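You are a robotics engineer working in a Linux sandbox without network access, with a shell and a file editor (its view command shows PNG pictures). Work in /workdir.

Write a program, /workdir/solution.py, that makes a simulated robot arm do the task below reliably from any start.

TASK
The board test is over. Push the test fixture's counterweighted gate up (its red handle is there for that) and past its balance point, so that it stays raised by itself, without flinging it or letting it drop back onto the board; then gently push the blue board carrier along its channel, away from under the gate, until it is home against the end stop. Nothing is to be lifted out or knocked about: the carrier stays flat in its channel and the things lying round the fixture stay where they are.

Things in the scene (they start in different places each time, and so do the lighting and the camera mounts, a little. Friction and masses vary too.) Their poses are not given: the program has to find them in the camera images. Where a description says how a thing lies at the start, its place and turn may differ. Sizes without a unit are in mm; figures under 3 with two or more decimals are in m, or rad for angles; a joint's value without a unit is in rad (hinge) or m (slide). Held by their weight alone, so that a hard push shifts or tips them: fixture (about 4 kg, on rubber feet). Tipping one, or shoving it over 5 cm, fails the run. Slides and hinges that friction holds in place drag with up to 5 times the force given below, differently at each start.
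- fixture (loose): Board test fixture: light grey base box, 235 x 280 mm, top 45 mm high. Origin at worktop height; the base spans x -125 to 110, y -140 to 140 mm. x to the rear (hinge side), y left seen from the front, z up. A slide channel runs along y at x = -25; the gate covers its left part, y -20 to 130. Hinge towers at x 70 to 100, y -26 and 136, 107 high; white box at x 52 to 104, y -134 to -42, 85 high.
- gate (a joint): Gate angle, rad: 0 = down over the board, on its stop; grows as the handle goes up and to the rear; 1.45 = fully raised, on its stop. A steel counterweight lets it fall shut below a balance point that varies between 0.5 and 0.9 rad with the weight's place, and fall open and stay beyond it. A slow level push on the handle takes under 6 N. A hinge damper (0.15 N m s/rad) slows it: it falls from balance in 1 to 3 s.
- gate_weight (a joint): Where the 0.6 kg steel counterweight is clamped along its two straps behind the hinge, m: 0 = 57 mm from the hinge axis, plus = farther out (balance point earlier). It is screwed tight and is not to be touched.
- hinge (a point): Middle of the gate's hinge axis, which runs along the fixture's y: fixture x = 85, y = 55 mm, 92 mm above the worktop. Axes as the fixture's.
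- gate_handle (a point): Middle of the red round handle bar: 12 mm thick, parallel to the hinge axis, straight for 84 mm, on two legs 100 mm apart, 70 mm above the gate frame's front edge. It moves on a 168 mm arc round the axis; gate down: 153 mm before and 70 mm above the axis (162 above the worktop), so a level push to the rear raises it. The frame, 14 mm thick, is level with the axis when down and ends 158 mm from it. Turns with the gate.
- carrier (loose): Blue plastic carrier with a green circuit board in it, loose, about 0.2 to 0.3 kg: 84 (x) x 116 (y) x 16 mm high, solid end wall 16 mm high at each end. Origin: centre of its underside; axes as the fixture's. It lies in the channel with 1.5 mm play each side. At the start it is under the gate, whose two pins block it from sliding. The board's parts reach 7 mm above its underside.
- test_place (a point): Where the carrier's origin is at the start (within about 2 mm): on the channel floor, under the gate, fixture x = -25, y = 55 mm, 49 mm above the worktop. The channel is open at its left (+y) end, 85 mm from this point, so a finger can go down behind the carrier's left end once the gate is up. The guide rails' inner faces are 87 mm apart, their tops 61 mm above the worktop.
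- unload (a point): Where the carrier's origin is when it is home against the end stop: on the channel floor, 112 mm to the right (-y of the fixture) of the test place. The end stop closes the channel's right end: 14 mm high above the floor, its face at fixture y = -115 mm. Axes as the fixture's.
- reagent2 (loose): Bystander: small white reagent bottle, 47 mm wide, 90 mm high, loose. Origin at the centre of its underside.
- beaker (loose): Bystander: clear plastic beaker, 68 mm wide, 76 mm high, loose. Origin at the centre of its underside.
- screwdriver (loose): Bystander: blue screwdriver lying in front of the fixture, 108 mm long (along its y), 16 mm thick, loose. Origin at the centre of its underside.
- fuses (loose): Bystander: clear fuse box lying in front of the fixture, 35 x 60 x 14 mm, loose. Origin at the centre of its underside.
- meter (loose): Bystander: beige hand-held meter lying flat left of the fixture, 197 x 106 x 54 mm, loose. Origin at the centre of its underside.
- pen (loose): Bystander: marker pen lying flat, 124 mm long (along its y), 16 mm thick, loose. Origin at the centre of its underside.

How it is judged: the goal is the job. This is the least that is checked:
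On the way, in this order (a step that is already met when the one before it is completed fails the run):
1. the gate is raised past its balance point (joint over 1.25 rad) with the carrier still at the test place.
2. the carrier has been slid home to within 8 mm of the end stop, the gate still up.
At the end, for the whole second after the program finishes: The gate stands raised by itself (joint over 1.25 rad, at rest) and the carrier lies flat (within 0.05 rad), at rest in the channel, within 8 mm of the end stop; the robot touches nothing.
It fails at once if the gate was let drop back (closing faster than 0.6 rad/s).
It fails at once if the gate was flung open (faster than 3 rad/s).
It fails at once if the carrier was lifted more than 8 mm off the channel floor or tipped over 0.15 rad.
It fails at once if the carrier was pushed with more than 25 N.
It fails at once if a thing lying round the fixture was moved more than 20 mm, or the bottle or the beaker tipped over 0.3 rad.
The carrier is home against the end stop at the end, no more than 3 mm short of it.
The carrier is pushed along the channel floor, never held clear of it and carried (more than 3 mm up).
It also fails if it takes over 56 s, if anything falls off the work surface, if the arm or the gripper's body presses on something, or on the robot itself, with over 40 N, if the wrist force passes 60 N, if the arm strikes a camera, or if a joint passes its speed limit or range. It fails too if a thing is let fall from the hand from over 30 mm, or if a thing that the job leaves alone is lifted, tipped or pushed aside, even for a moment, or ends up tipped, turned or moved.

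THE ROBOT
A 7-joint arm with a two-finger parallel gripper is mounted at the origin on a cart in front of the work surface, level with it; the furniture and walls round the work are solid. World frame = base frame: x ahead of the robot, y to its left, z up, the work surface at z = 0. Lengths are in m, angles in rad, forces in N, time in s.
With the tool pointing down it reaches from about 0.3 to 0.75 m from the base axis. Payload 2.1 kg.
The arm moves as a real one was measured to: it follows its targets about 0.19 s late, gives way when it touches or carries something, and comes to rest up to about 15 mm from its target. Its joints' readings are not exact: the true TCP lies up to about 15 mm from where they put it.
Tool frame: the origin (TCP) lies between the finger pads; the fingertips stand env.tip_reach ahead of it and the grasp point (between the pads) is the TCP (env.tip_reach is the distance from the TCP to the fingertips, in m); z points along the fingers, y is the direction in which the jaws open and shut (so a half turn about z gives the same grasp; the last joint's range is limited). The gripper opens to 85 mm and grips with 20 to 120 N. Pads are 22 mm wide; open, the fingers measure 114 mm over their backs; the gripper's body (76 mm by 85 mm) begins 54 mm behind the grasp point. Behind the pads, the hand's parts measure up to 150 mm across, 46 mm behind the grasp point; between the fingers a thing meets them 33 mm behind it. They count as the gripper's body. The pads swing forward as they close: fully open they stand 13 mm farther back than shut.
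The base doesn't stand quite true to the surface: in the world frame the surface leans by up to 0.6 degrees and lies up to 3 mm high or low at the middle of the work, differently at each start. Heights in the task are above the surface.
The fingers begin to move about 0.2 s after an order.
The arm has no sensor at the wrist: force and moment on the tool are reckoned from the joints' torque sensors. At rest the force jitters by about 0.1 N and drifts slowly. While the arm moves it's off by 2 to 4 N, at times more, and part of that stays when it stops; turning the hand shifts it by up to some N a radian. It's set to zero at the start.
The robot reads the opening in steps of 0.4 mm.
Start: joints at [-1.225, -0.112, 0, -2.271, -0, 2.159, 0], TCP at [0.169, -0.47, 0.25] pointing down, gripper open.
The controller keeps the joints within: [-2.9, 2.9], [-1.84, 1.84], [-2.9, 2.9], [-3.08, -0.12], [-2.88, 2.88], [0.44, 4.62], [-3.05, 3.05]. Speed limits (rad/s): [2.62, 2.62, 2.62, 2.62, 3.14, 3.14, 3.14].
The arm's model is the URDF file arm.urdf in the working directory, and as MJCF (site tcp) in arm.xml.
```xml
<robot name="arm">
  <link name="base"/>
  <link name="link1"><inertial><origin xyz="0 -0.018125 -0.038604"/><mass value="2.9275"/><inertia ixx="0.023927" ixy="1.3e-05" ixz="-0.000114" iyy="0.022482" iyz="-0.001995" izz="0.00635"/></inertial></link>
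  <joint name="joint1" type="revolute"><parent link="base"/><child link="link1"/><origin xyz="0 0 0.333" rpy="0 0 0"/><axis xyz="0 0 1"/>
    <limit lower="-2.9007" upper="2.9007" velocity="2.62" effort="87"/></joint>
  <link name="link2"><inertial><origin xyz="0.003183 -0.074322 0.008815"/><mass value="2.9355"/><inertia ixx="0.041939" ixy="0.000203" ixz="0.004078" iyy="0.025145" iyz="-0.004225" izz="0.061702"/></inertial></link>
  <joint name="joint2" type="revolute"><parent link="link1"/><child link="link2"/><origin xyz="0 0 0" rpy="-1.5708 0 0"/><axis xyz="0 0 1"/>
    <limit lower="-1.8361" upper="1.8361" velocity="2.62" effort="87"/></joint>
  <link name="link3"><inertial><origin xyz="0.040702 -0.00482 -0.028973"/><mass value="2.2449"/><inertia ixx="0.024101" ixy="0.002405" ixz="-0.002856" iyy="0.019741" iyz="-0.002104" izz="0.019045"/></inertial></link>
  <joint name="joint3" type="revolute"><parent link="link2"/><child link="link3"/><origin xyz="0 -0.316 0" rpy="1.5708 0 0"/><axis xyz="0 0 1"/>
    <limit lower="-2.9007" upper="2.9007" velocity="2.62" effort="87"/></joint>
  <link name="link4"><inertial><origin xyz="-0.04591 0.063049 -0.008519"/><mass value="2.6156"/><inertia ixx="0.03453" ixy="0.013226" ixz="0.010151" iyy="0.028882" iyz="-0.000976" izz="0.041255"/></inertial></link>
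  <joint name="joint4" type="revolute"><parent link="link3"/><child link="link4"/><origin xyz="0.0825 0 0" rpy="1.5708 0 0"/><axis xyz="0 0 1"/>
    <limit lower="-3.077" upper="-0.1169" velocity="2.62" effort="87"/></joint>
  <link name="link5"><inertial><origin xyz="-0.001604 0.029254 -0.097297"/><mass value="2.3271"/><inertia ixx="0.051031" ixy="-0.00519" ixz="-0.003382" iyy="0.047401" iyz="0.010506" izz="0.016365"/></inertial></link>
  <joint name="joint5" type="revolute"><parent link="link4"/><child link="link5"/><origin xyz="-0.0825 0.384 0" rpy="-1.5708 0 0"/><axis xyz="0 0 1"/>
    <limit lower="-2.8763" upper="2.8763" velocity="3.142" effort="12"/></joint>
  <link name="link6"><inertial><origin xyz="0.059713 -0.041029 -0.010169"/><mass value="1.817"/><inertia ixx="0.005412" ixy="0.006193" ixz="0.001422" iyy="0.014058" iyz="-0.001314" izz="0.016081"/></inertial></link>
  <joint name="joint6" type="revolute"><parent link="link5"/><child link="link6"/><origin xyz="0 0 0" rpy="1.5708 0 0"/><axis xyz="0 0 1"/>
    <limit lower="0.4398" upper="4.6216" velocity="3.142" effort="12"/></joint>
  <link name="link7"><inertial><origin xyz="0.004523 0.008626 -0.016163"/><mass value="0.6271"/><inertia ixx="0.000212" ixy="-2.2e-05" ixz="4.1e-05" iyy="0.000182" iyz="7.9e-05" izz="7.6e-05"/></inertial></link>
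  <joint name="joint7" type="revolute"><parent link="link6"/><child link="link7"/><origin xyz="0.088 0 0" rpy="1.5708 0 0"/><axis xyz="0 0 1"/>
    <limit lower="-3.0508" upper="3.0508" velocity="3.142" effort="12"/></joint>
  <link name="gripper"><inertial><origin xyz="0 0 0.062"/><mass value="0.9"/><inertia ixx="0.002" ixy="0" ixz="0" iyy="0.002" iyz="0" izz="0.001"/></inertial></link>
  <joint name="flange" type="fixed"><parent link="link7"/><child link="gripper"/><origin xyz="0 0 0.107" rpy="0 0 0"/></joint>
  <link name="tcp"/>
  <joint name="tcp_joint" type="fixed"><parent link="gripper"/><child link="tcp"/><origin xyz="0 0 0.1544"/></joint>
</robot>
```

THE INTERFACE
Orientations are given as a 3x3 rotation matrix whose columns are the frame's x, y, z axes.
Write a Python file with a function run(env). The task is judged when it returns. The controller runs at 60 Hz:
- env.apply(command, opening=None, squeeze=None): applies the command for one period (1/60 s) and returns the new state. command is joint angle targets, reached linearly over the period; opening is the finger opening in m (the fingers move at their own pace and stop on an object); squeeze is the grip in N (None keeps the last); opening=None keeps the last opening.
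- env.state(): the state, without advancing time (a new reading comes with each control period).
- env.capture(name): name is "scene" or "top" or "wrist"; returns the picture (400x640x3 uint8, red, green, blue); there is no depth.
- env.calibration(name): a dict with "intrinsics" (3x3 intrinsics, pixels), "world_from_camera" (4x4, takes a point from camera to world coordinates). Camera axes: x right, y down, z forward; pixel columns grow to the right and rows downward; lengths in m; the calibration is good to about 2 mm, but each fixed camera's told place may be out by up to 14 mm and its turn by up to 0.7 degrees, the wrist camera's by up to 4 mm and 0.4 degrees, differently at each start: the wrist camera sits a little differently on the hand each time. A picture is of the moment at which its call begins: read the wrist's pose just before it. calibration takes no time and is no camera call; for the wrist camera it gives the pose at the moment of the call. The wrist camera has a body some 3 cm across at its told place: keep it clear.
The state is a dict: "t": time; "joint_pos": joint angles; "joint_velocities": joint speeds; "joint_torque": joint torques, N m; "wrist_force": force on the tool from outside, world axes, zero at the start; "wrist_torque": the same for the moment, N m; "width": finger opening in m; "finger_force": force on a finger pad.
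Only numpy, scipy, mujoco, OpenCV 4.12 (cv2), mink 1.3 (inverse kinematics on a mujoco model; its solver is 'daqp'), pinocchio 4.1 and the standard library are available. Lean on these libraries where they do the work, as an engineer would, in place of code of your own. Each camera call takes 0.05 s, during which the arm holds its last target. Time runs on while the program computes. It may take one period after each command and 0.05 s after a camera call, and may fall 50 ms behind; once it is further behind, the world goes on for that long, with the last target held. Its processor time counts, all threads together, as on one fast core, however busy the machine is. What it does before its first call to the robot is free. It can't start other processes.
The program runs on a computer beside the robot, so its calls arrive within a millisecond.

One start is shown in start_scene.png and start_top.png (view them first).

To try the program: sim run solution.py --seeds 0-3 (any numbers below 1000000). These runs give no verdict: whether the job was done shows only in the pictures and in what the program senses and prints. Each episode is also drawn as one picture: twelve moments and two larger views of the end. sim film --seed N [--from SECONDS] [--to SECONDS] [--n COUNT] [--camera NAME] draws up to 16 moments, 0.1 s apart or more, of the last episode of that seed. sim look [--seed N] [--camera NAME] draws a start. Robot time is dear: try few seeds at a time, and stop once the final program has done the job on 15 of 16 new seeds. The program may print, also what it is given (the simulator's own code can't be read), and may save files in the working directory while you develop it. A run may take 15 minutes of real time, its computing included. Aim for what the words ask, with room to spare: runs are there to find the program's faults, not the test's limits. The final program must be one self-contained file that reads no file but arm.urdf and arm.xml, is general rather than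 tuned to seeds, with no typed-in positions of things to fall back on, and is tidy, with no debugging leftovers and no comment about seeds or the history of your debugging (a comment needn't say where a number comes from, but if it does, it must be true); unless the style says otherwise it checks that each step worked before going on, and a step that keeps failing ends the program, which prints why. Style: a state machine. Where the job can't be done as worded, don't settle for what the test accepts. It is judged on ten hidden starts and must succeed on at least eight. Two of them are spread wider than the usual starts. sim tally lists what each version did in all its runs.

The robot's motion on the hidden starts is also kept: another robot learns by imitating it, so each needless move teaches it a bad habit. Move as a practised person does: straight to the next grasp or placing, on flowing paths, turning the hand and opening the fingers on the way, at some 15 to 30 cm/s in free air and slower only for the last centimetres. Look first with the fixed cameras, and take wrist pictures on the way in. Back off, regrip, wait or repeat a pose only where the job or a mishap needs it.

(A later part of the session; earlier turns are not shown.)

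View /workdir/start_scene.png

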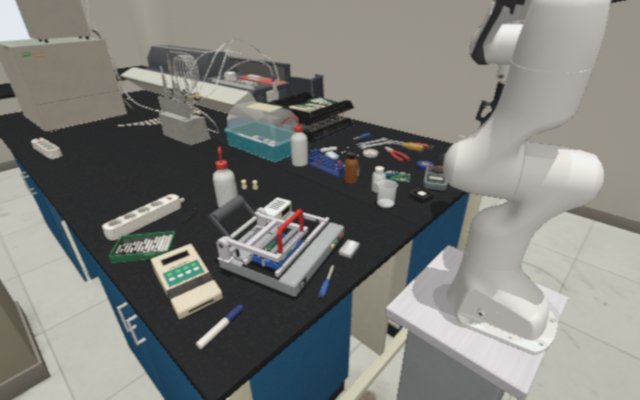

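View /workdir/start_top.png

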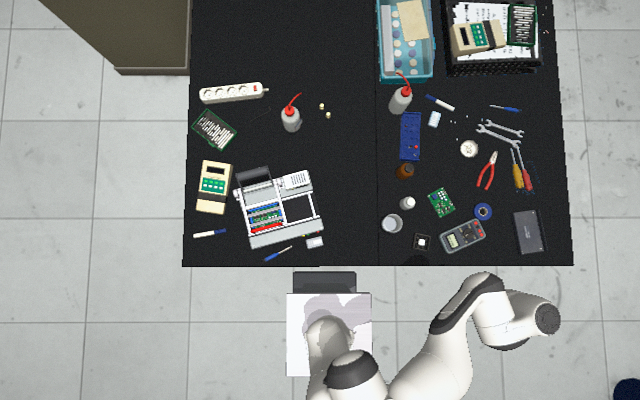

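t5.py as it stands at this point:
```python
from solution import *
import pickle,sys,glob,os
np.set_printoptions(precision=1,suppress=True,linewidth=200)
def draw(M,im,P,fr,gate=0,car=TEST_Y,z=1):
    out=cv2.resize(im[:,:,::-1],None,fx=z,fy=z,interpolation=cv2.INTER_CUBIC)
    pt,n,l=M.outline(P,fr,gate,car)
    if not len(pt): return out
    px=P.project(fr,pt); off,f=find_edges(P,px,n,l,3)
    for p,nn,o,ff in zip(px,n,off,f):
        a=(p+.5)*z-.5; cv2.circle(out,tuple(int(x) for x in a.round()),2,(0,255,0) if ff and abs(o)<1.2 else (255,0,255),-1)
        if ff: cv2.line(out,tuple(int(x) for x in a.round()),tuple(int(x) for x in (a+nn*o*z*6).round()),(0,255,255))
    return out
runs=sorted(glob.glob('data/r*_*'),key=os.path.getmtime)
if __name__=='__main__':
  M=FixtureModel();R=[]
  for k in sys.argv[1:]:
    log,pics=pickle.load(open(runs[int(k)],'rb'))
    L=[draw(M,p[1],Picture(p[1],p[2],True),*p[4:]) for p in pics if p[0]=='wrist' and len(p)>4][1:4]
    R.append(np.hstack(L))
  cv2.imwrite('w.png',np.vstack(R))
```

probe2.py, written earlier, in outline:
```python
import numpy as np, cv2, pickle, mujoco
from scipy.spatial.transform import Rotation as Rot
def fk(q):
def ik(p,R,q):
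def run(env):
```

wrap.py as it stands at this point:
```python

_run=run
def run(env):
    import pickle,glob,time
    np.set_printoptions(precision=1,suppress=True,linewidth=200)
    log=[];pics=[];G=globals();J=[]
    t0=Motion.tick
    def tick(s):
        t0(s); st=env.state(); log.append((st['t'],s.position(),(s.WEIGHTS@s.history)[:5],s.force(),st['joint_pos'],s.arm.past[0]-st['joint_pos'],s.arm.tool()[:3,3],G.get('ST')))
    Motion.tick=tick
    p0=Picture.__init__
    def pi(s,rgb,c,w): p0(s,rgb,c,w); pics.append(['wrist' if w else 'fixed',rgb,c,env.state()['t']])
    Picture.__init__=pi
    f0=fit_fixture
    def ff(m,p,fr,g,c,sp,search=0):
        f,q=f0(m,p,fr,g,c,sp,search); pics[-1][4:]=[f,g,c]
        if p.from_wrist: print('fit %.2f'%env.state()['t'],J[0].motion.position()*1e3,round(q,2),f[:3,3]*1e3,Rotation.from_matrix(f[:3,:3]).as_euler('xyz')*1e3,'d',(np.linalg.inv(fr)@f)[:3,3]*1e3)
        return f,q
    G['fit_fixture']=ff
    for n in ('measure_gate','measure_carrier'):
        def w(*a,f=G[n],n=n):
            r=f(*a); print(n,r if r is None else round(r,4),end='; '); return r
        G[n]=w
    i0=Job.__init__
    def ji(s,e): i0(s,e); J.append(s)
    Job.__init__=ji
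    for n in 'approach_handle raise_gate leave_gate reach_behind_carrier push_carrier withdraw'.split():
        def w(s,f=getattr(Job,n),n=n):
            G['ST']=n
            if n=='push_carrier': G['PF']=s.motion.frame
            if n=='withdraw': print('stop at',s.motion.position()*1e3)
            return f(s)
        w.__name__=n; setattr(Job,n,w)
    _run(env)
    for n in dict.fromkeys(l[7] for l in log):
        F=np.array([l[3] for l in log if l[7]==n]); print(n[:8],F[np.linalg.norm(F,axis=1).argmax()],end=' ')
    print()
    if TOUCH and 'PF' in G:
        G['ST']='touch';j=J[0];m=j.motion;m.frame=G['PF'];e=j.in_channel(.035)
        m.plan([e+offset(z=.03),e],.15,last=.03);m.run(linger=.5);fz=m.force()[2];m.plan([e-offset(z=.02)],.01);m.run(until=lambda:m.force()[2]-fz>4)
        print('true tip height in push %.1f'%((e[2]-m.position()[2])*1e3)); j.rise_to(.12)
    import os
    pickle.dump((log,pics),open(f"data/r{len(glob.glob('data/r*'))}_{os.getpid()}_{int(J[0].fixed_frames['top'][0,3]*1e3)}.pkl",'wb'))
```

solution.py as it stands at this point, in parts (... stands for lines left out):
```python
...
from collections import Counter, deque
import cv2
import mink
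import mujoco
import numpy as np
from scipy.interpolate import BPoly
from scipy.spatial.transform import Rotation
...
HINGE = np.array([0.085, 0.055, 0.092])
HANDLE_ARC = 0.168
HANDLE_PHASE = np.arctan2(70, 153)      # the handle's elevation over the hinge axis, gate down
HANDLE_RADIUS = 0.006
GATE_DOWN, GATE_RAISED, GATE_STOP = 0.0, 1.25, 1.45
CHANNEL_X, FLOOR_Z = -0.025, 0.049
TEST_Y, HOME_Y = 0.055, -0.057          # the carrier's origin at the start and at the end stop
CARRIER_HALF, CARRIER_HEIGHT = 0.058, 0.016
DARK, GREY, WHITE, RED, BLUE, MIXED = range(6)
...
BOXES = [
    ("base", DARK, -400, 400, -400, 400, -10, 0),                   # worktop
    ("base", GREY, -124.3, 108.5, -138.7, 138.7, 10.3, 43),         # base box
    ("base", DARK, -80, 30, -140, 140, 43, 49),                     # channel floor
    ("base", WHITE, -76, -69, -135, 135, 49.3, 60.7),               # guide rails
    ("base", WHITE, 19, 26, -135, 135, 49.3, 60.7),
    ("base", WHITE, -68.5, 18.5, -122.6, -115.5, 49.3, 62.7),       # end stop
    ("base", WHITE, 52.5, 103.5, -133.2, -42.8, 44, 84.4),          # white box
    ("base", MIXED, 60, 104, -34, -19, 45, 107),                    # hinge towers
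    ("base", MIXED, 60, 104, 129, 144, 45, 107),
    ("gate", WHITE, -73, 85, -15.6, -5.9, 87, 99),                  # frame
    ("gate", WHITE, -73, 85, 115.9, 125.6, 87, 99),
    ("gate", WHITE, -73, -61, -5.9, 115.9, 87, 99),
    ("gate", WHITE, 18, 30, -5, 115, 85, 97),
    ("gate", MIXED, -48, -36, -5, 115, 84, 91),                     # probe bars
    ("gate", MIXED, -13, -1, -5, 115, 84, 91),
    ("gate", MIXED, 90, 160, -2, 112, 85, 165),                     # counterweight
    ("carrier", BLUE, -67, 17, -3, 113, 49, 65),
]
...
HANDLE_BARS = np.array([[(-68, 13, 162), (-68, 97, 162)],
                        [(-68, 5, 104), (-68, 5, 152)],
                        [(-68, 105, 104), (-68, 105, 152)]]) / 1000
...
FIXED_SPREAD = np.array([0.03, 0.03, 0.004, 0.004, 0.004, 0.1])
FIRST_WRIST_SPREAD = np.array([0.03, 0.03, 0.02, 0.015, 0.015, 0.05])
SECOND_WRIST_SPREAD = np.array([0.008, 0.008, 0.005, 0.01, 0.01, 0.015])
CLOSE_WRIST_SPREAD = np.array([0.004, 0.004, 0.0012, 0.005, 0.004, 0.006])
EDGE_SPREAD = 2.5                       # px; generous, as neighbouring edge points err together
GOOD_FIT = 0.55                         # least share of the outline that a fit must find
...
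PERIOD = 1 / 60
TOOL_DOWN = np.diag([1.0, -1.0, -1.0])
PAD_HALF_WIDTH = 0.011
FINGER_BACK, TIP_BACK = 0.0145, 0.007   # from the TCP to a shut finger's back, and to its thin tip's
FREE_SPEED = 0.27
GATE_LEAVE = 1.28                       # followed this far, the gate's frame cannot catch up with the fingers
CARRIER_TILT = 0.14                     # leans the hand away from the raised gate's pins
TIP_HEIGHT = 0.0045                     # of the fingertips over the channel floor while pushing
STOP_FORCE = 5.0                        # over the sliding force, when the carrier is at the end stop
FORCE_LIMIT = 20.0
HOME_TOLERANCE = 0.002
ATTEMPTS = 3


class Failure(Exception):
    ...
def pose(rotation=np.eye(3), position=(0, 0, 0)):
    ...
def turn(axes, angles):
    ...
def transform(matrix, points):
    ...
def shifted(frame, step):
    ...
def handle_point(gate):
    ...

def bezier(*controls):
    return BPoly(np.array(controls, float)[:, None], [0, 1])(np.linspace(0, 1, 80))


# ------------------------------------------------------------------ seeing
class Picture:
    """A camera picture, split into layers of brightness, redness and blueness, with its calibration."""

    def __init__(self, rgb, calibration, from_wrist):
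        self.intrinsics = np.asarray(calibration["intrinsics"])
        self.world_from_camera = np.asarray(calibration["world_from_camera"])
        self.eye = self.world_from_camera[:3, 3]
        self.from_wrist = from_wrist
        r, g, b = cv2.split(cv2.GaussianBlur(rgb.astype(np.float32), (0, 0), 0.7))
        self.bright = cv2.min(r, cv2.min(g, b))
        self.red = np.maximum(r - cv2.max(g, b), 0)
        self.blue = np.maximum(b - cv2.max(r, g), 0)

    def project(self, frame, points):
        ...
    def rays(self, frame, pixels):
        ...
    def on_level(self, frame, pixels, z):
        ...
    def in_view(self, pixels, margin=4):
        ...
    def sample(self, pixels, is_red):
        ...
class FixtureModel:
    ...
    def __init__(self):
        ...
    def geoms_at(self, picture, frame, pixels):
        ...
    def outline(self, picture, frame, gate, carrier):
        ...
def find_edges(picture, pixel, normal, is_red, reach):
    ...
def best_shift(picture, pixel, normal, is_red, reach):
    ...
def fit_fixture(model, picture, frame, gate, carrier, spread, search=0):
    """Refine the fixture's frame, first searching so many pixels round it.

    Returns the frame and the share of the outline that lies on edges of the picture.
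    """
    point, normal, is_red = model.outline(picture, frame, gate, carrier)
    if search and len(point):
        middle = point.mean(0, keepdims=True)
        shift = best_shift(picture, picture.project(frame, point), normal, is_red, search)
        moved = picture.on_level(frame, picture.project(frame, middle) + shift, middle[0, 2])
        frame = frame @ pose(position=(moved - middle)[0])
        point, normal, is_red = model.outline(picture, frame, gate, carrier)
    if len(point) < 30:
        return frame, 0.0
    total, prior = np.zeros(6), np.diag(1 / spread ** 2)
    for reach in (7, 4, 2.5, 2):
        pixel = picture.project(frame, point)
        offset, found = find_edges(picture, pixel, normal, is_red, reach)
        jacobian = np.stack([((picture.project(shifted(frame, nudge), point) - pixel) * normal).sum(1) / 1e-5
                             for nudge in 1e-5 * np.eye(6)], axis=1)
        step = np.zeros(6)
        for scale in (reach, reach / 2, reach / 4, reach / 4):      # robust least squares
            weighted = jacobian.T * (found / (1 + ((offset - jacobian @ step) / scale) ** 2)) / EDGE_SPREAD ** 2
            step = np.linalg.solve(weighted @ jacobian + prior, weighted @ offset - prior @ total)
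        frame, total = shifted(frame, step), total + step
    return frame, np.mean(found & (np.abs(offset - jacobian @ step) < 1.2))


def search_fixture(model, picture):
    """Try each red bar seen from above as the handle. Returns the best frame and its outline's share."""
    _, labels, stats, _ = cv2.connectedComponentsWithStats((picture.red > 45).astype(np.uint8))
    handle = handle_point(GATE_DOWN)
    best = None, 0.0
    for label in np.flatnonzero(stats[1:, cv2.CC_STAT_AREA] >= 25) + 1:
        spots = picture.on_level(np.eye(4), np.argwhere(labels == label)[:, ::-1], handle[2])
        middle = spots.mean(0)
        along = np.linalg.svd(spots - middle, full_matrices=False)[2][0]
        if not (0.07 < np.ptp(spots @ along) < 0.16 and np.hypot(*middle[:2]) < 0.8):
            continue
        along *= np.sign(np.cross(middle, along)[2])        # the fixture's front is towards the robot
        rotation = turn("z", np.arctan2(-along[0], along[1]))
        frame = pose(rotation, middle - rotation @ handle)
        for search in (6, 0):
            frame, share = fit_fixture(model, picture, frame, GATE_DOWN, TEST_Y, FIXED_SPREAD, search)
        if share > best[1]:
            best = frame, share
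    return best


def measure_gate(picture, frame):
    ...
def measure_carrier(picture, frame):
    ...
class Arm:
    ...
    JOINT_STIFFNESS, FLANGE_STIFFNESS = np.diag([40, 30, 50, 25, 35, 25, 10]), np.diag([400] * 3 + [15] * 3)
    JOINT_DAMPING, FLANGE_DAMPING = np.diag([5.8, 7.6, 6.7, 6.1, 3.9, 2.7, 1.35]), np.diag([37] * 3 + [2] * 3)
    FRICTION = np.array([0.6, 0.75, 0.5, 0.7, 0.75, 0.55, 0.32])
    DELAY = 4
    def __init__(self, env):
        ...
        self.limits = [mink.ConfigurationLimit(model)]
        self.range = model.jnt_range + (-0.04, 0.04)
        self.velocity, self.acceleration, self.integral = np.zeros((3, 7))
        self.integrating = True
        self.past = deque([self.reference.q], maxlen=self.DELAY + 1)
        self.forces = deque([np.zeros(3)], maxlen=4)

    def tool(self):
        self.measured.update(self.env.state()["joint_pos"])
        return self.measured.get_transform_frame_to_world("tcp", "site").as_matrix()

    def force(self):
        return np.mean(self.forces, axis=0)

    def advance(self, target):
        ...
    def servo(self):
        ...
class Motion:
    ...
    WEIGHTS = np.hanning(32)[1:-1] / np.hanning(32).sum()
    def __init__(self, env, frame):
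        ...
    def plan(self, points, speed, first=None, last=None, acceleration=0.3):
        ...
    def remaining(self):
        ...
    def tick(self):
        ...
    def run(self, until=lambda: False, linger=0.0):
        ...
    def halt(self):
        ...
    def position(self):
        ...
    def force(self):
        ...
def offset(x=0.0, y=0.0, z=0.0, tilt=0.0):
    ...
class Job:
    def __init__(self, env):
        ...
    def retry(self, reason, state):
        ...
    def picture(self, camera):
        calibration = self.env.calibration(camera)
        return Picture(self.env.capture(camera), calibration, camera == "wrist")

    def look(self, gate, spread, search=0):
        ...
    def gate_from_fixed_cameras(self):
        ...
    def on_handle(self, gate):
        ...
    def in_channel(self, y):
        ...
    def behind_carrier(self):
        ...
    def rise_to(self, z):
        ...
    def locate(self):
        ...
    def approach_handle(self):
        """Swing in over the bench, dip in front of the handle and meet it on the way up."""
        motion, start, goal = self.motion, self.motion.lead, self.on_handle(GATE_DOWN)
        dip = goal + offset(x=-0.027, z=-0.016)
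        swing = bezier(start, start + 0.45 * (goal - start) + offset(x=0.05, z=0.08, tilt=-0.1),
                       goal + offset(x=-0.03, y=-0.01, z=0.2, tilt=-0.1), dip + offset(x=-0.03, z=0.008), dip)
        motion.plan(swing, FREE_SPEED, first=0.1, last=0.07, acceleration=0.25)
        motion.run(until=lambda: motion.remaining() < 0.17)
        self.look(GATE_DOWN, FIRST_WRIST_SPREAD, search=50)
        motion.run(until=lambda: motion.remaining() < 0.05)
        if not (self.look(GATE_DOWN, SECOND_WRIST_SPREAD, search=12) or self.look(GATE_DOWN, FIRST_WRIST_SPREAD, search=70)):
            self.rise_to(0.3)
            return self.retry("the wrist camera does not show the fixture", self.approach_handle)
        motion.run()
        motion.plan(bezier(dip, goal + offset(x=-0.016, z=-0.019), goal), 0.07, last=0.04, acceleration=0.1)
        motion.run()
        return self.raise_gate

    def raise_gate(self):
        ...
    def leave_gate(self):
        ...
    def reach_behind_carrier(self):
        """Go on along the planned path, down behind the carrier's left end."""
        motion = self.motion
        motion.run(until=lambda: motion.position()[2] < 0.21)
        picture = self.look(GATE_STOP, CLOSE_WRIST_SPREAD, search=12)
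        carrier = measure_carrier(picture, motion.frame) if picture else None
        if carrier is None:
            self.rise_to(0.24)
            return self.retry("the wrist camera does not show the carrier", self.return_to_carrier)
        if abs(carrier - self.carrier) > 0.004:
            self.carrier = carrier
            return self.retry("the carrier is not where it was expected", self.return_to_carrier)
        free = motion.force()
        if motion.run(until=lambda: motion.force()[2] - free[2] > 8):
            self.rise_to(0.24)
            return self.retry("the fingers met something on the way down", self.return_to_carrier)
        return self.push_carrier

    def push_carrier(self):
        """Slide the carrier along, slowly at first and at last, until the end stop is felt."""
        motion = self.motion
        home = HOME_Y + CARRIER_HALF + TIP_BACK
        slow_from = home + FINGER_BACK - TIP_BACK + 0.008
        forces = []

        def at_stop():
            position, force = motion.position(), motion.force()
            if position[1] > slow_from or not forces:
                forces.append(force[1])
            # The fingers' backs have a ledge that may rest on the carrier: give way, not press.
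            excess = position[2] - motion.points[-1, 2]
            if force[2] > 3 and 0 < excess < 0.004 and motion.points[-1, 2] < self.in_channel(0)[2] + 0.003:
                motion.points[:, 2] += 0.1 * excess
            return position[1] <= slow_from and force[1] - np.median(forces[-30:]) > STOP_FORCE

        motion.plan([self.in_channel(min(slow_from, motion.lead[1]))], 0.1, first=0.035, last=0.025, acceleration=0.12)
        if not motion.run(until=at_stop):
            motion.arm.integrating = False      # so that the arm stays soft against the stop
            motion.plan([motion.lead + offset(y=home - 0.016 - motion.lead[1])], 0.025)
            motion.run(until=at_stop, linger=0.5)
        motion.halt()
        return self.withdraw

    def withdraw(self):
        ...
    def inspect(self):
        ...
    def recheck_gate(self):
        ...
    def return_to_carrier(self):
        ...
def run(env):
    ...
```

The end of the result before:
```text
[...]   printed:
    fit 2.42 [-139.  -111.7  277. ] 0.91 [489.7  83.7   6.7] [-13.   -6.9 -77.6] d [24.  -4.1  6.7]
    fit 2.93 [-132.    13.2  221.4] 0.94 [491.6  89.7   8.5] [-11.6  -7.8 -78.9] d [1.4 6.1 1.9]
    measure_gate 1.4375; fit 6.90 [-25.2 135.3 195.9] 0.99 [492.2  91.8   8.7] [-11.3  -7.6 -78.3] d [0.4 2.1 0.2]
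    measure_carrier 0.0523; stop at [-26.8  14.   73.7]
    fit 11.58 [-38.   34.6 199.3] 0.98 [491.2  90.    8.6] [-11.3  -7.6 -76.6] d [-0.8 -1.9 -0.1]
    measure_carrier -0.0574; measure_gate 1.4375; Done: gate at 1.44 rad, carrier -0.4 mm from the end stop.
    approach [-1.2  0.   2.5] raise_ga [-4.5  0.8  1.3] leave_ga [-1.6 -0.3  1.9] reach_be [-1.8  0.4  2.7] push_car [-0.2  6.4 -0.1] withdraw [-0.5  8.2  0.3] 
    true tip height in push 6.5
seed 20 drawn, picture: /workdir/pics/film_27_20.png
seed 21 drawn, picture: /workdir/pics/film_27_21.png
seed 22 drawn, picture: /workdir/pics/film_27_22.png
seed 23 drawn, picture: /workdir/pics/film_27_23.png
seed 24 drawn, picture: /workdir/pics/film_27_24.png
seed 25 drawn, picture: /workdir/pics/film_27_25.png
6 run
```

```bash
cd /workdir; sim film --seed 22 --from 4.7 --to 6.2 --n 16 --camera wrist; sim film --seed 24 --from 3.2 --to 6.2 --n 16 --camera scene
```

```text
picture: /workdir/pics/part_1_22.png
picture: /workdir/pics/part_2_24.png
```

View /workdir/pics/part_1_22.png

View /workdir/pics/part_2_24.png

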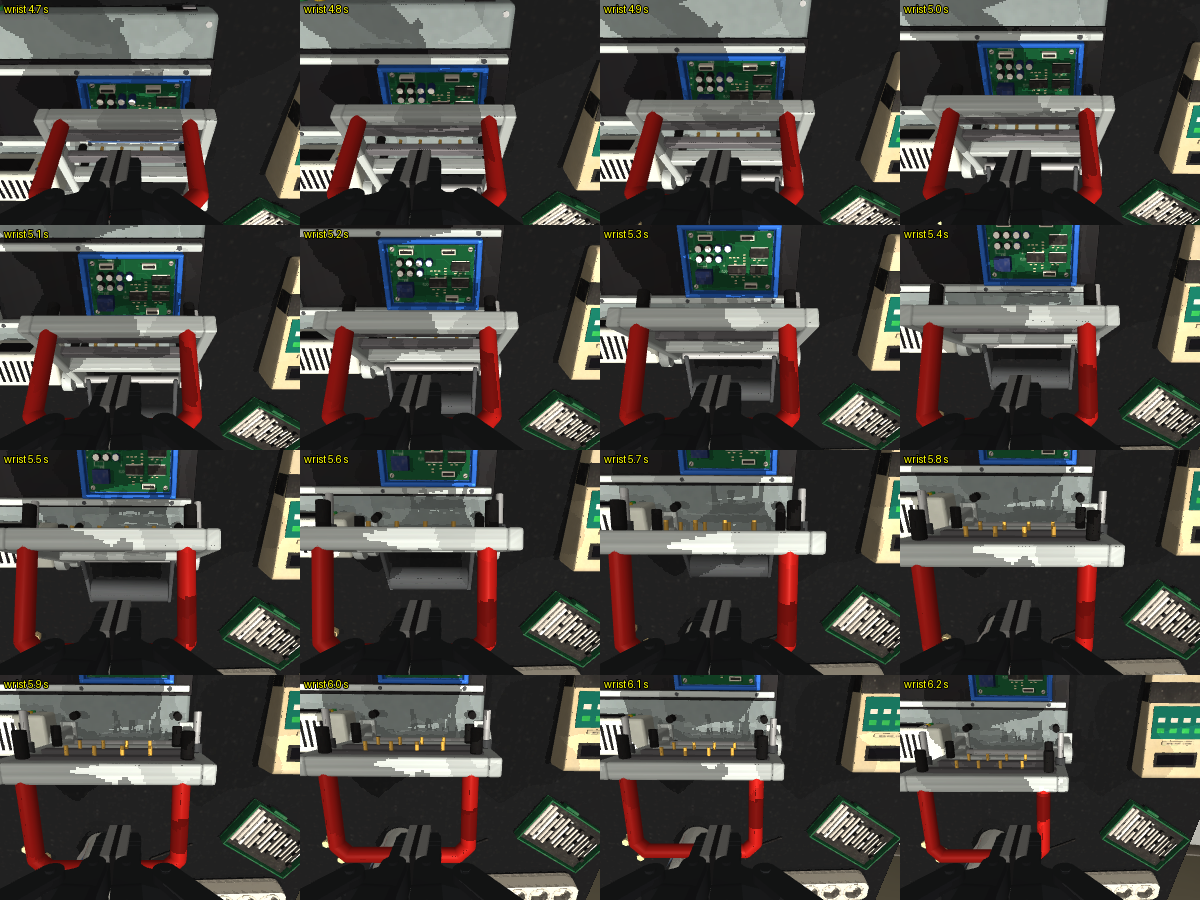

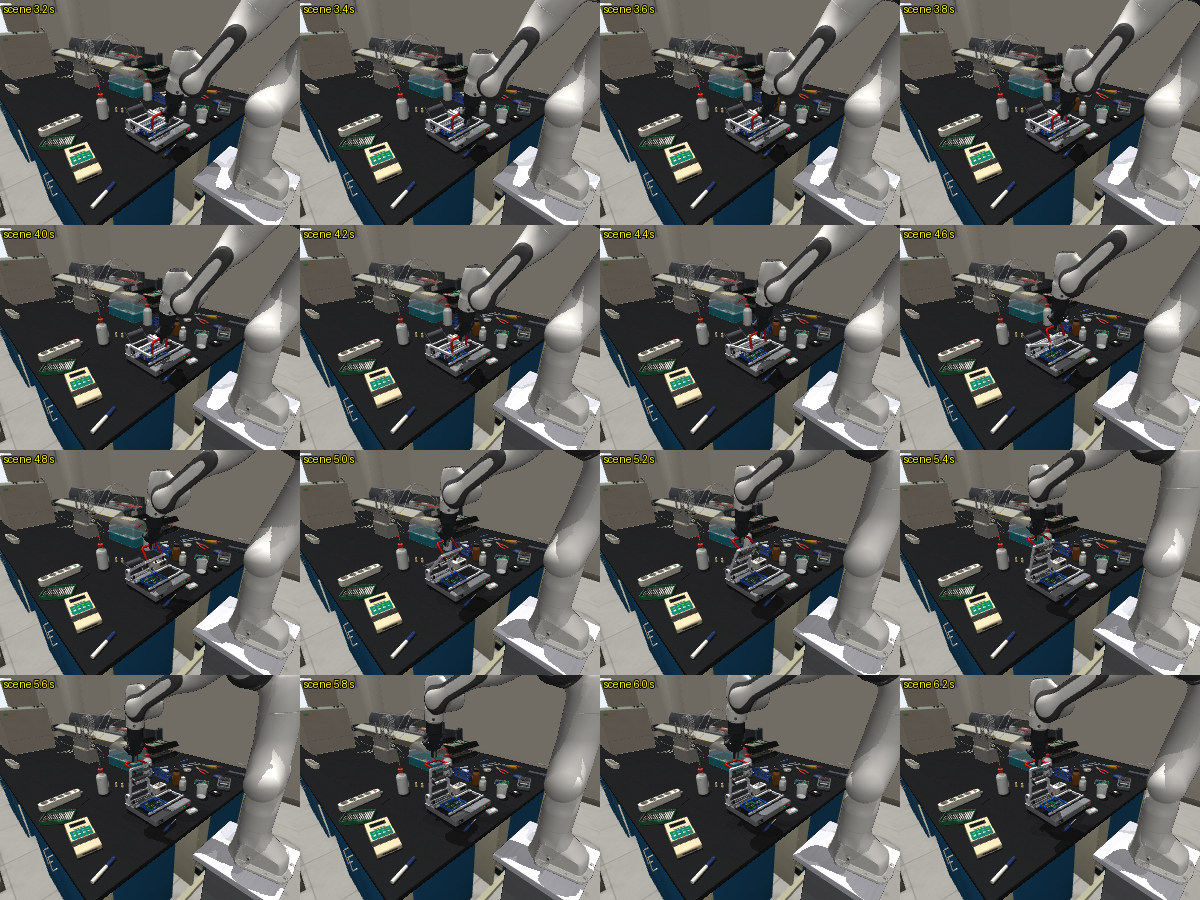

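```bash
cd /workdir; python - <<'E'
s=open('solution.py').read()
s=s.replace("TIP_HEIGHT = 0.0045","TIP_HEIGHT = 0.003 ")
s=s.replace('''        if abs(carrier - self.carrier) > 0.004:
            self.carrier = carrier
            return self.retry("the carrier is not where it was expected", self.return_to_carrier)
''','''        if carrier - self.carrier > 0.005:
            self.carrier = carrier
            return self.retry("the carrier's end lies in the fingers' way", self.return_to_carrier)
''')
a=s.index('        def at_stop():');b=s.index('        motion.plan([self.in_channel(min(')
s=s[:a]+'''        def blocked():
            position, force = motion.position(), motion.force()
            near_stop = position[1] <= slow_from
            if not (near_stop and sliding_forces):
                sliding_forces.append(force[1])
            # Where the fingers rest on the floor or on the carrier's wall, give way rather than press.
            excess = position[2] - motion.points[-1, 2]
            if force[2] > 3 and 0 < excess < 0.004 and motion.points[-1, 2] < self.in_channel(0)[2] + 0.004:
                motion.points[:, 2] += 0.1 * excess
            return force[1] - np.median(sliding_forces) > (STOP_FORCE if near_stop else 2 * STOP_FORCE)

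'''+s[b:]
s=s.replace("        forces = []\n","        sliding_forces = deque(maxlen=30)\n").replace("until=at_stop","until=blocked")
open('solution.py','w').write(s)
E
cat > inj.py <<'E'

_rg=Job.raise_gate;_pc=Job.push_carrier;N=Counter()
_oh=Job.on_handle
def oh(s,g): return _oh(s,g)+(offset(z=.045) if not s.setbacks else 0)
Job.on_handle=oh
def pc(s):
    N['p']+=1
    if N['p']>1: return _pc(s)
    s.motion.plan([s.in_channel(.04)],.08,first=.035,last=.02);s.motion.run(linger=.5);s.motion.halt();return s.withdraw
Job.push_carrier=pc
E
(cat solution.py inj.py; echo TOUCH=0; cat wrap.py) > dev.py; sim run dev.py --seeds 26
```

```text
seed 26: ran (17.82 s, 0.06 s of it while the program computed)
  peaks (forces smoothed over 0.04 s; joint_speed as a share of its limit): {'wrist_N': 5.25, 'joint_speed': 0.45}
  printed:
    fit 2.69 [-183.3 -105.3  307. ] 0.76 [574.9 130.1   6.5] [ -2.7 -17.9 120.4] d [ 25.  -23.5   6.5]
    fit 3.19 [-142.8   14.6  263.9] 0.74 [574.2 131.7   8.7] [ -9.6 -23.  110.6] d [-0.5  1.6  2.3]
    measure_gate None; measure_gate 0.0125; Trying again: the gate did not stay up
    fit 10.16 [-10.6  58.6 320.4] 0.69 [571.1 127.8   7.2] [-12.3 -15.5 105.4] d [-3.5 -3.5 -1.4]
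    fit 10.68 [-106.2   52.9  230.6] 0.42 [570.1 132.    6.7] [ -9.3 -18.6 107.8] d [-0.6  4.3 -0.4]
    fit 10.72 [-110.9   52.8  220.9] 0.44 [570.4 132.7   7.3] [ -6.9 -15.5 108.7] d [-0.1  4.9  0.1]
    Trying again: the wrist camera does not show the fixture
    fit 12.06 [-98.7  54.3 302.3] 0.92 [573.4 131.2   8.8] [ -8.9 -19.9 107.9] d [2.7 3.1 1.6]
    fit 12.64 [-116.4   51.2  235.4] 0.47 [571.6 132.4   7.3] [ -8.9 -22.8 108.4] d [-1.7  1.3 -1.5]
    fit 12.69 [-118.9   51.6  224.6] 0.47 [571.5 132.9   7.7] [ -8.2 -22.6 109.6] d [-1.7  1.9 -1.1]
    Trying again: the wrist camera does not show the fixture
    fit 14.01 [-109.4   52.8  303.1] 0.92 [573.7 131.4   9.2] [ -8.4 -21.3 107.8] d [0.3 0.2 0.4]
    fit 14.57 [-116.7   51.1  235.8] 0.52 [571.5 132.4   7.2] [ -9.  -23.6 108.7] d [-2.1  1.2 -2. ]
    fit 14.62 [-119.2   51.4  225.1] 0.54 [571.5 132.9   7.7] [ -7.5 -21.8 109.4] d [-2.1  1.7 -1.4]
    Stopped in approach_handle: the wrist camera does not show the fixture, 3 times.
    approach [-1.5  0.7 -6.4] raise_ga [ 0.3  2.  -1.4] leave_ga [-3.2  2.7 -0.2] 
seed 26 drawn, picture: /workdir/pics/film_28_26.png
1 run
```

```bash
cd /workdir; python - <<'E'
from t5 import *
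M=FixtureModel();log,pics=pickle.load(open(runs[-1],'rb'))
W=[p for p in pics if p[0]=='wrist' and len(p)>4]
L=[draw(M,p[1],Picture(p[1],p[2],True),*p[4:],z=1.5) for p in (W[0],W[1],W[3],W[5])]
cv2.imwrite('w.png',np.vstack([np.hstack(L[:2]),np.hstack(L[2:])]))
E
```

View /workdir/w.png

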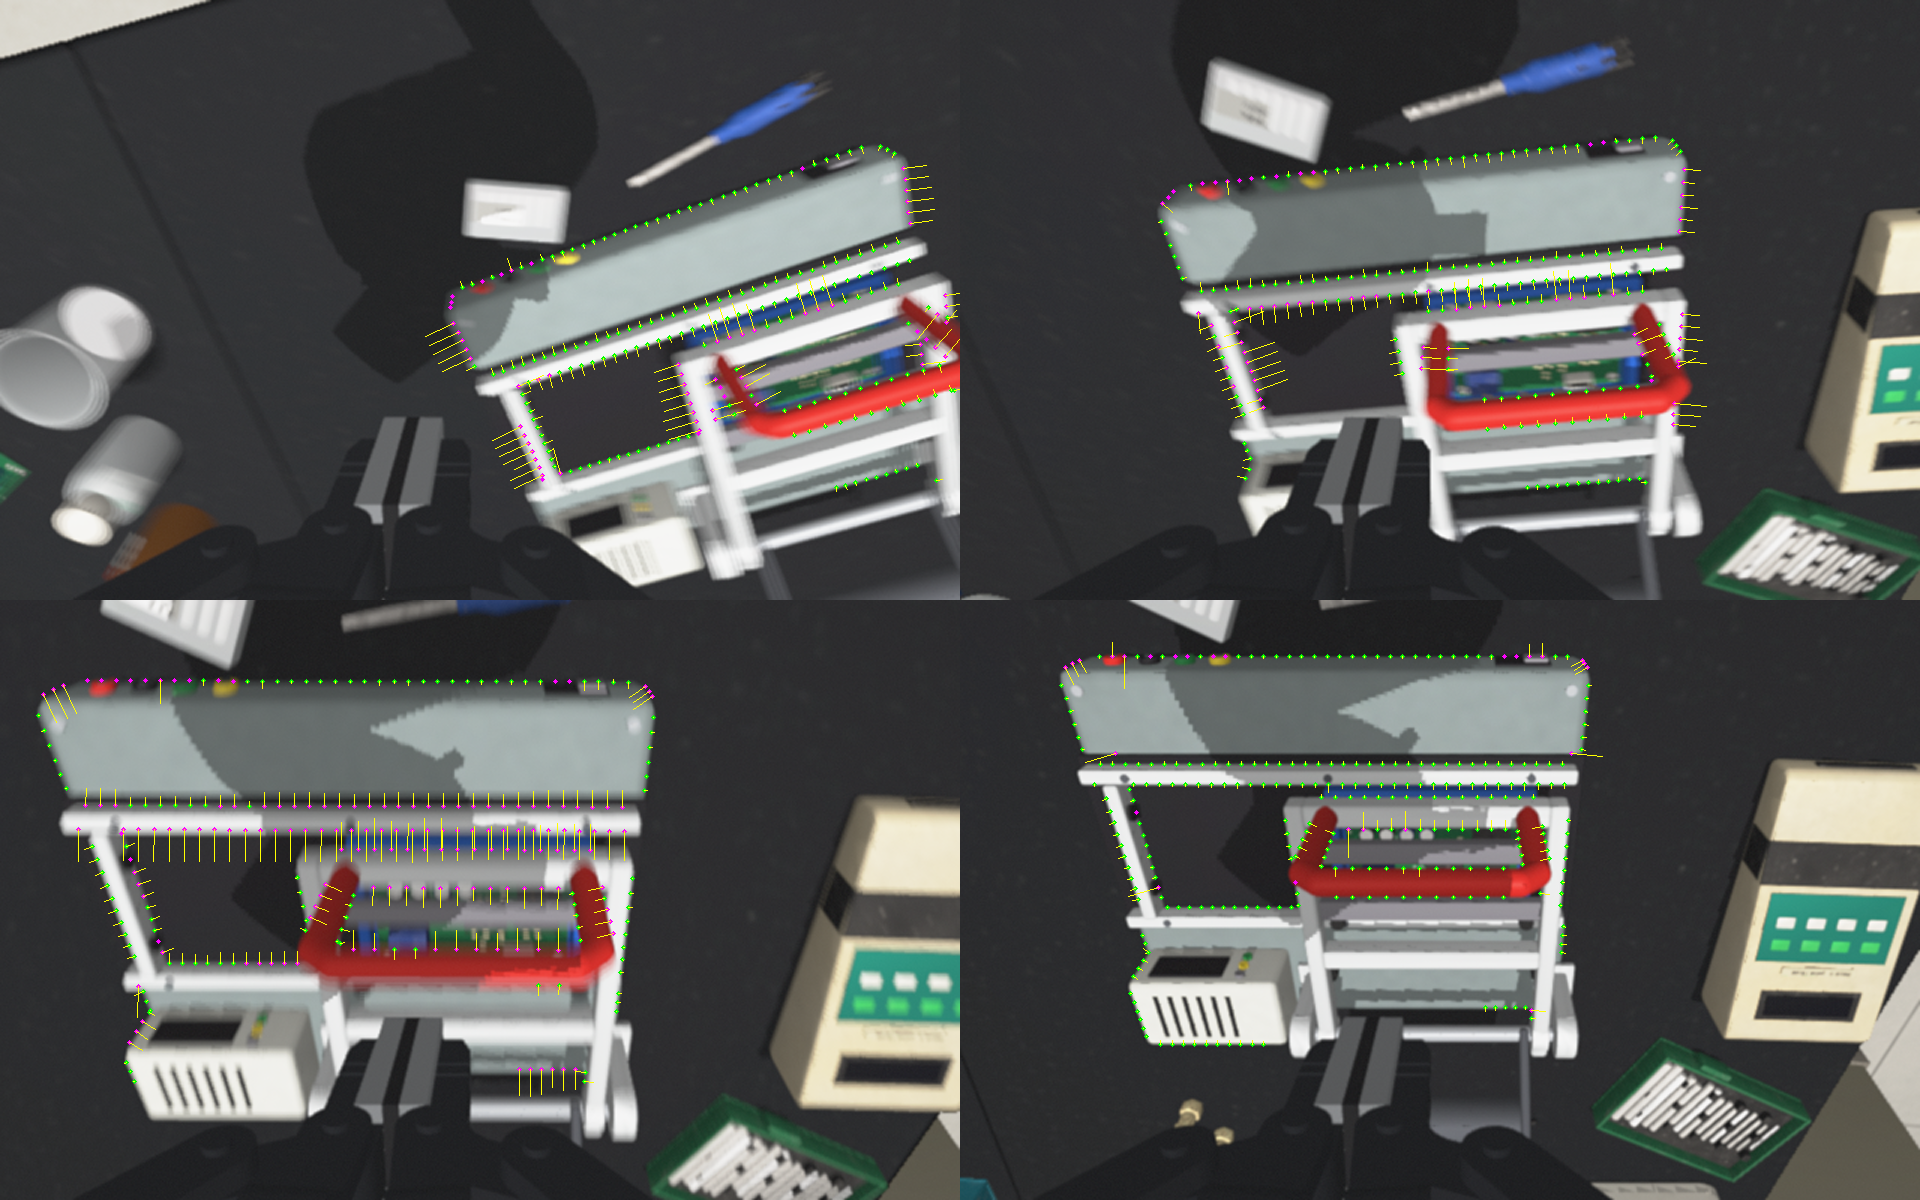

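```bash
cd /workdir; python - <<'E'
s=open('solution.py').read()
s=s.replace('''    """A camera picture, split into layers of brightness, redness and blueness, with its calibration."""

    def __init__(self, rgb, calibration, from_wrist):''','''    """A camera picture, split into layers of brightness, redness and blueness, with its calibration.

    For the wrist camera, hand_step is the hand's rigid move, in the world, during the last period.
    """

    def __init__(self, rgb, calibration, hand_step=None):''').replace("        self.from_wrist = from_wrist\n","        self.from_wrist = hand_step is not None\n        self.hand_step = hand_step if self.from_wrist else np.eye(4)\n")
a=s.index('    total, prior = np.zeros(6)');b=s.index('def search_fixture')
s=s[:a]+'''    # A moving camera smears each edge back along its way, and the bright side of a smear prevails.
    # The exposure, in periods, is the fit's seventh unknown.
    streak = ((picture.project(picture.hand_step @ frame, point) - picture.project(frame, point)) * normal).sum(1)
    smear = np.where(is_red, streak / 2, np.maximum(streak, 0))
    total, prior = np.zeros(7), np.diag(1 / np.r_[spread, 1.0] ** 2)
    for reach in (7, 5, 3, 2.5):
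        pixel = picture.project(frame, point)
        offset, found = find_edges(picture, pixel + total[6] * smear[:, None] * normal, normal, is_red, reach)
        jacobian = np.stack([((picture.project(shifted(frame, nudge), point) - pixel) * normal).sum(1) / 1e-5
                             for nudge in 1e-5 * np.eye(6)] + [smear], axis=1)
        step = np.zeros(7)
        for scale in (reach, reach / 2, reach / 4, reach / 4):      # robust least squares
            weighted = jacobian.T * (found / (1 + ((offset - jacobian @ step) / scale) ** 2)) / EDGE_SPREAD ** 2
            step = np.linalg.solve(weighted @ jacobian + prior, weighted @ offset - prior @ total)
        frame, total = shifted(frame, step[:6]), total + step
    tolerance = 1.2 + 0.3 * np.abs(total[6] * streak)
    return frame, np.mean(found & (np.abs(offset - jacobian @ step) < tolerance))


'''+s[b:]
s=s.replace('''    def tool(self):
        self.measured.update(self.env.state()["joint_pos"])
''','''    def tool(self, ago=0.0):
        """The tool's pose now, or a moment ago."""
        state = self.env.state()
        self.measured.update(state["joint_pos"] - ago * state["joint_velocities"])
''')
s=s.replace('''        return Picture(self.env.capture(camera), calibration, camera == "wrist")''','''        hand_step = None
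        if camera == "wrist":
            hand_step = self.motion.arm.tool() @ np.linalg.inv(self.motion.arm.tool(ago=PERIOD))
        return Picture(self.env.capture(camera), calibration, hand_step)''')
open('solution.py','w').write(s)
open('sol_dbg.py','w').write(s.replace("    tolerance = 1.2","    print('   exp %.2f'%total[6],end='')\n    tolerance = 1.2"))
w=open('wrap.py').read().replace("def pi(s,rgb,c,w): p0(s,rgb,c,w); pics.append(['wrist' if w else 'fixed',rgb,c,","def pi(s,rgb,c,w): p0(s,rgb,c,w); pics.append(['wrist' if w is not None else 'fixed',rgb,dict(c,step=w),")
open('wrap.py','w').write(w)
E
cat > t7.py <<'E'
from t5 import runs,pickle,draw
from sol_dbg import *
from probe2 import fk
M=FixtureModel()
for f in runs[-4:]:
    log,pics=pickle.load(open(f,'rb')); W=[p for p in pics if p[0]=='wrist' and len(p)>4];print(f);T=np.array([l[0] for l in log])
    for p in W:
        i=np.searchsorted(T,p[3]-.045)-1
        A,B=[pose(*fk(log[k][4])[::-1]) for k in (i,i-1)]
        P=Picture(p[1],p[2],A@np.linalg.inv(B));fr,q=fit_fixture(M,P,p[4]@pose(position=(.003,-.005,.001)),p[5],p[6],SECOND_WRIST_SPREAD,12)
        print('  v %.2f'%(np.linalg.norm((A-B)[:3,3])*60),round(q,2),transform(fr,np.array([-.025,.08,.049]))*1e3,transform(p[4],np.array([-.025,.08,.049]))*1e3,Rotation.from_matrix(fr[:3,:3]).as_euler('xyz')*1e3,log[i][1]*1e3)
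E
OMP_NUM_THREADS=1 python t7.py
```

```text
data/r9_1712_531.pkl
   exp -0.07  v 0.27 0.96 [512.8 184.4  51.8] [512.8 184.3  51.8] [-16.   -9.9  82.2] [-177.8 -117.2  277.4]
   exp 0.07  v 0.24 0.95 [512.8 189.8  53.5] [513. 190.  53.] [ -9.2 -11.6  84.2] [-144.3    8.2  227.5]
   exp 0.35  v 0.23 0.99 [513.  190.4  55.8] [513.3 190.4  53.2] [-10.9  -9.4  83.9] [-23.9 134.1 207.5]
   exp 0.02  v 0.00 1.0 [512.3 188.1  53.4] [512.4 188.3  53.2] [ -8.1 -11.4  86.3] [-37.8  31.8 199.4]
data/r10_1743_476.pkl
   exp -0.08  v 0.27 0.91 [465.4  85.4  51.9] [465.4  85.3  51.7] [ -9.7 -18.4  -1.7] [-159.4 -115.7  281. ]
   exp 0.14  v 0.21 0.89 [467.4  88.8  54.3] [467.8  89.1  53.5] [ -5.2 -20.8  -0.7] [-135.    11.6  232.8]
   exp 0.47  v 0.23 0.99 [468.   91.6  56.8] [468.4  91.9  53.7] [ -6.5 -18.5   0.2] [-23.5 134.4 207. ]
   exp -0.00  v 0.00 1.0 [467.3  89.3  54.3] [467.5  89.4  53.8] [ -4.  -19.    1.8] [-38.7  35.3 199.6]
data/r11_1746_470.pkl
   exp 0.02  v 0.27 0.93 [471.  165.9  53.9] [470.7 166.1  54.5] [-16.6  -6.9 -79.3] [-140.6 -125.   279.3]
   exp 0.06  v 0.25 0.93 [472.5 171.9  56.7] [472.6 172.   56.4] [-10.4  -8.8 -78.2] [-134.7    4.2  228.6]
   exp 0.31  v 0.23 1.0 [472.7 174.   59.4] [473.2 174.1  56.6] [-10.5  -7.4 -78.3] [-23.6 134.1 207.4]
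   exp 0.01  v 0.00 1.0 [472.  172.2  56.7] [472.1 172.2  56.5] [-10.3  -7.2 -75.8] [-38.   34.6 199.3]
data/r12_1860_544.pkl
   exp 0.85  v 0.27 0.91 [539.8 203.2  54.8] [539.6 206.6  54.8] [-10.6 -19.8 114. ] [-188.5 -117.7  308.2]
   exp 0.93  v 0.22 0.88 [539.5 208.2  55.9] [539.4 208.8  56.4] [-11.2 -22.9 108.6] [-148.2    8.1  270.7]
   exp 0.85  v 0.23 0.81 [539.4 205.3  54.4] [537.  205.3  54.9] [-13.4 -17.6 107.6] [  0.2  59.3 325.1]
   exp 1.11  v 0.25 0.93 [538.2 209.4  54.9] [535.7 209.2  54.5] [-10.9 -26.4 110.1] [-100.5   53.1  240.9]
   exp 0.95  v 0.25 0.93 [537.9 209.8  54.9] [536.1 209.8  55.3] [-10.3 -24.2 109.9] [-100.5   53.1  240.9]
   exp 0.06  v 0.02 0.91 [538.9 208.4  56.7] [539.  208.4  56.6] [ -8.5 -20.1 108. ] [-100.4   53.8  301.9]
   exp 0.98  v 0.24 0.92 [538.2 209.5  54.9] [537.  209.5  55. ] [-10.8 -26.  110. ] [-113.2   50.9  246.6]
   exp 0.95  v 0.24 0.93 [538.2 209.9  55. ] [536.8 210.   55.4] [-10.3 -26.1 110.2] [-113.2   50.9  246.6]
   exp 0.24  v 0.04 0.92 [539.2 208.6  57. ] [539.2 208.6  57. ] [ -8.2 -21.5 107.9] [-112.    52.6  302. ]
   exp 0.95  v 0.24 0.93 [538.2 209.5  55. ] [536.8 209.5  54.9] [-11.  -27.6 109.8] [-113.6   50.8  247.1]
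   exp 0.90  v 0.24 0.93 [538.2 209.9  55.1] [536.8 210.   55.6] [ -9.7 -25.3 109.9] [-113.6   50.8  247.1]
```

```bash
cd /workdir; python - <<'E'
s=open('solution.py').read()
s=s.replace('''        self.look(GATE_DOWN, FIRST_WRIST_SPREAD, search=50)
''','''        first = self.look(GATE_DOWN, FIRST_WRIST_SPREAD, search=50)
''').replace('''        if not (self.look(GATE_DOWN, SECOND_WRIST_SPREAD, search=12) or self.look(GATE_DOWN, FIRST_WRIST_SPREAD, search=70)):
''','''        spread, search = (SECOND_WRIST_SPREAD, 12) if first else (FIRST_WRIST_SPREAD, 70)
        if not (self.look(GATE_DOWN, spread, search) or first):
''')
open('solution.py','w').write(s)
E
(cat solution.py inj.py; echo TOUCH=0; cat wrap.py) > dev.py; sim run dev.py --seeds 26
```

```text
seed 26: ran (24.21 s, 0.06 s of it while the program computed)
  peaks (forces smoothed over 0.04 s; joint_speed as a share of its limit): {'wrist_N': 6.08, 'joint_speed': 0.45}
  printed:
    fit 2.69 [-183.4 -105.1  307. ] 0.92 [574.7 125.2   7.1] [-18.4 -18.5 108.6] d [ 23.8 -28.    7.1]
    fit 3.19 [-142.8   14.7  264. ] 0.89 [574.3 131.    8.4] [-14.2 -22.9 107.4] d [0.3 5.8 1.4]
    measure_gate None; measure_gate 0.0125; Trying again: the gate did not stay up
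    fit 10.16 [-10.6  58.7 320.4] 0.83 [573.9 127.8   6.8] [-14.3 -18.7 106.6] d [-0.8 -3.1 -1.6]
    fit 10.68 [-106.4   52.9  230.6] 0.91 [573.  132.4   7.5] [-10.7 -25.6 109.9] d [-0.5  4.6  0.8]
    measure_gate 1.4375; fit 14.64 [-25.6 135.3 195.1] 0.96 [572.3 133.2   7.2] [-10.5 -25.3 109.5] d [-0.6  0.9 -0.2]
    measure_carrier 0.0545; stop at [-27.6  39.3  71.9]
    fit 18.64 [-38.2  59.7 198.1] 0.92 [572.1 131.8   7.9] [-10.8 -23.7 110.3] d [-0.3 -1.4  0.7]
    measure_carrier -0.0327; measure_gate 1.425; Trying again: the carrier is short of the end stop
    fit 18.76 [-38.1  61.1 197.4] 0.97 [572.1 131.7   8. ] [-11.3 -23.1 110.5] d [-0. -0.  0.]
    measure_carrier -0.0326; stop at [-26.8  15.6  66.7]
    fit 22.86 [-38.2  35.5 193.8] 0.97 [572.  131.2   7.6] [-11.8 -22.1 110.8] d [-0.1 -0.5 -0.3]
    measure_carrier -0.0572; measure_gate 1.425; Done: gate at 1.42 rad, carrier -0.2 mm from the end stop.
    approach [ 1.4  1.9 -1.5] raise_ga [-2.5 -0.6 -2.6] leave_ga [-3.2  2.7 -0.2] reach_be [ 1.2  0.4 -1.5] push_car [ 0.5  6.9 -0.8] withdraw [ 0.1  7.5 -1. ] 
seed 26 drawn, picture: /workdir/pics/film_29_26.png
1 run
```

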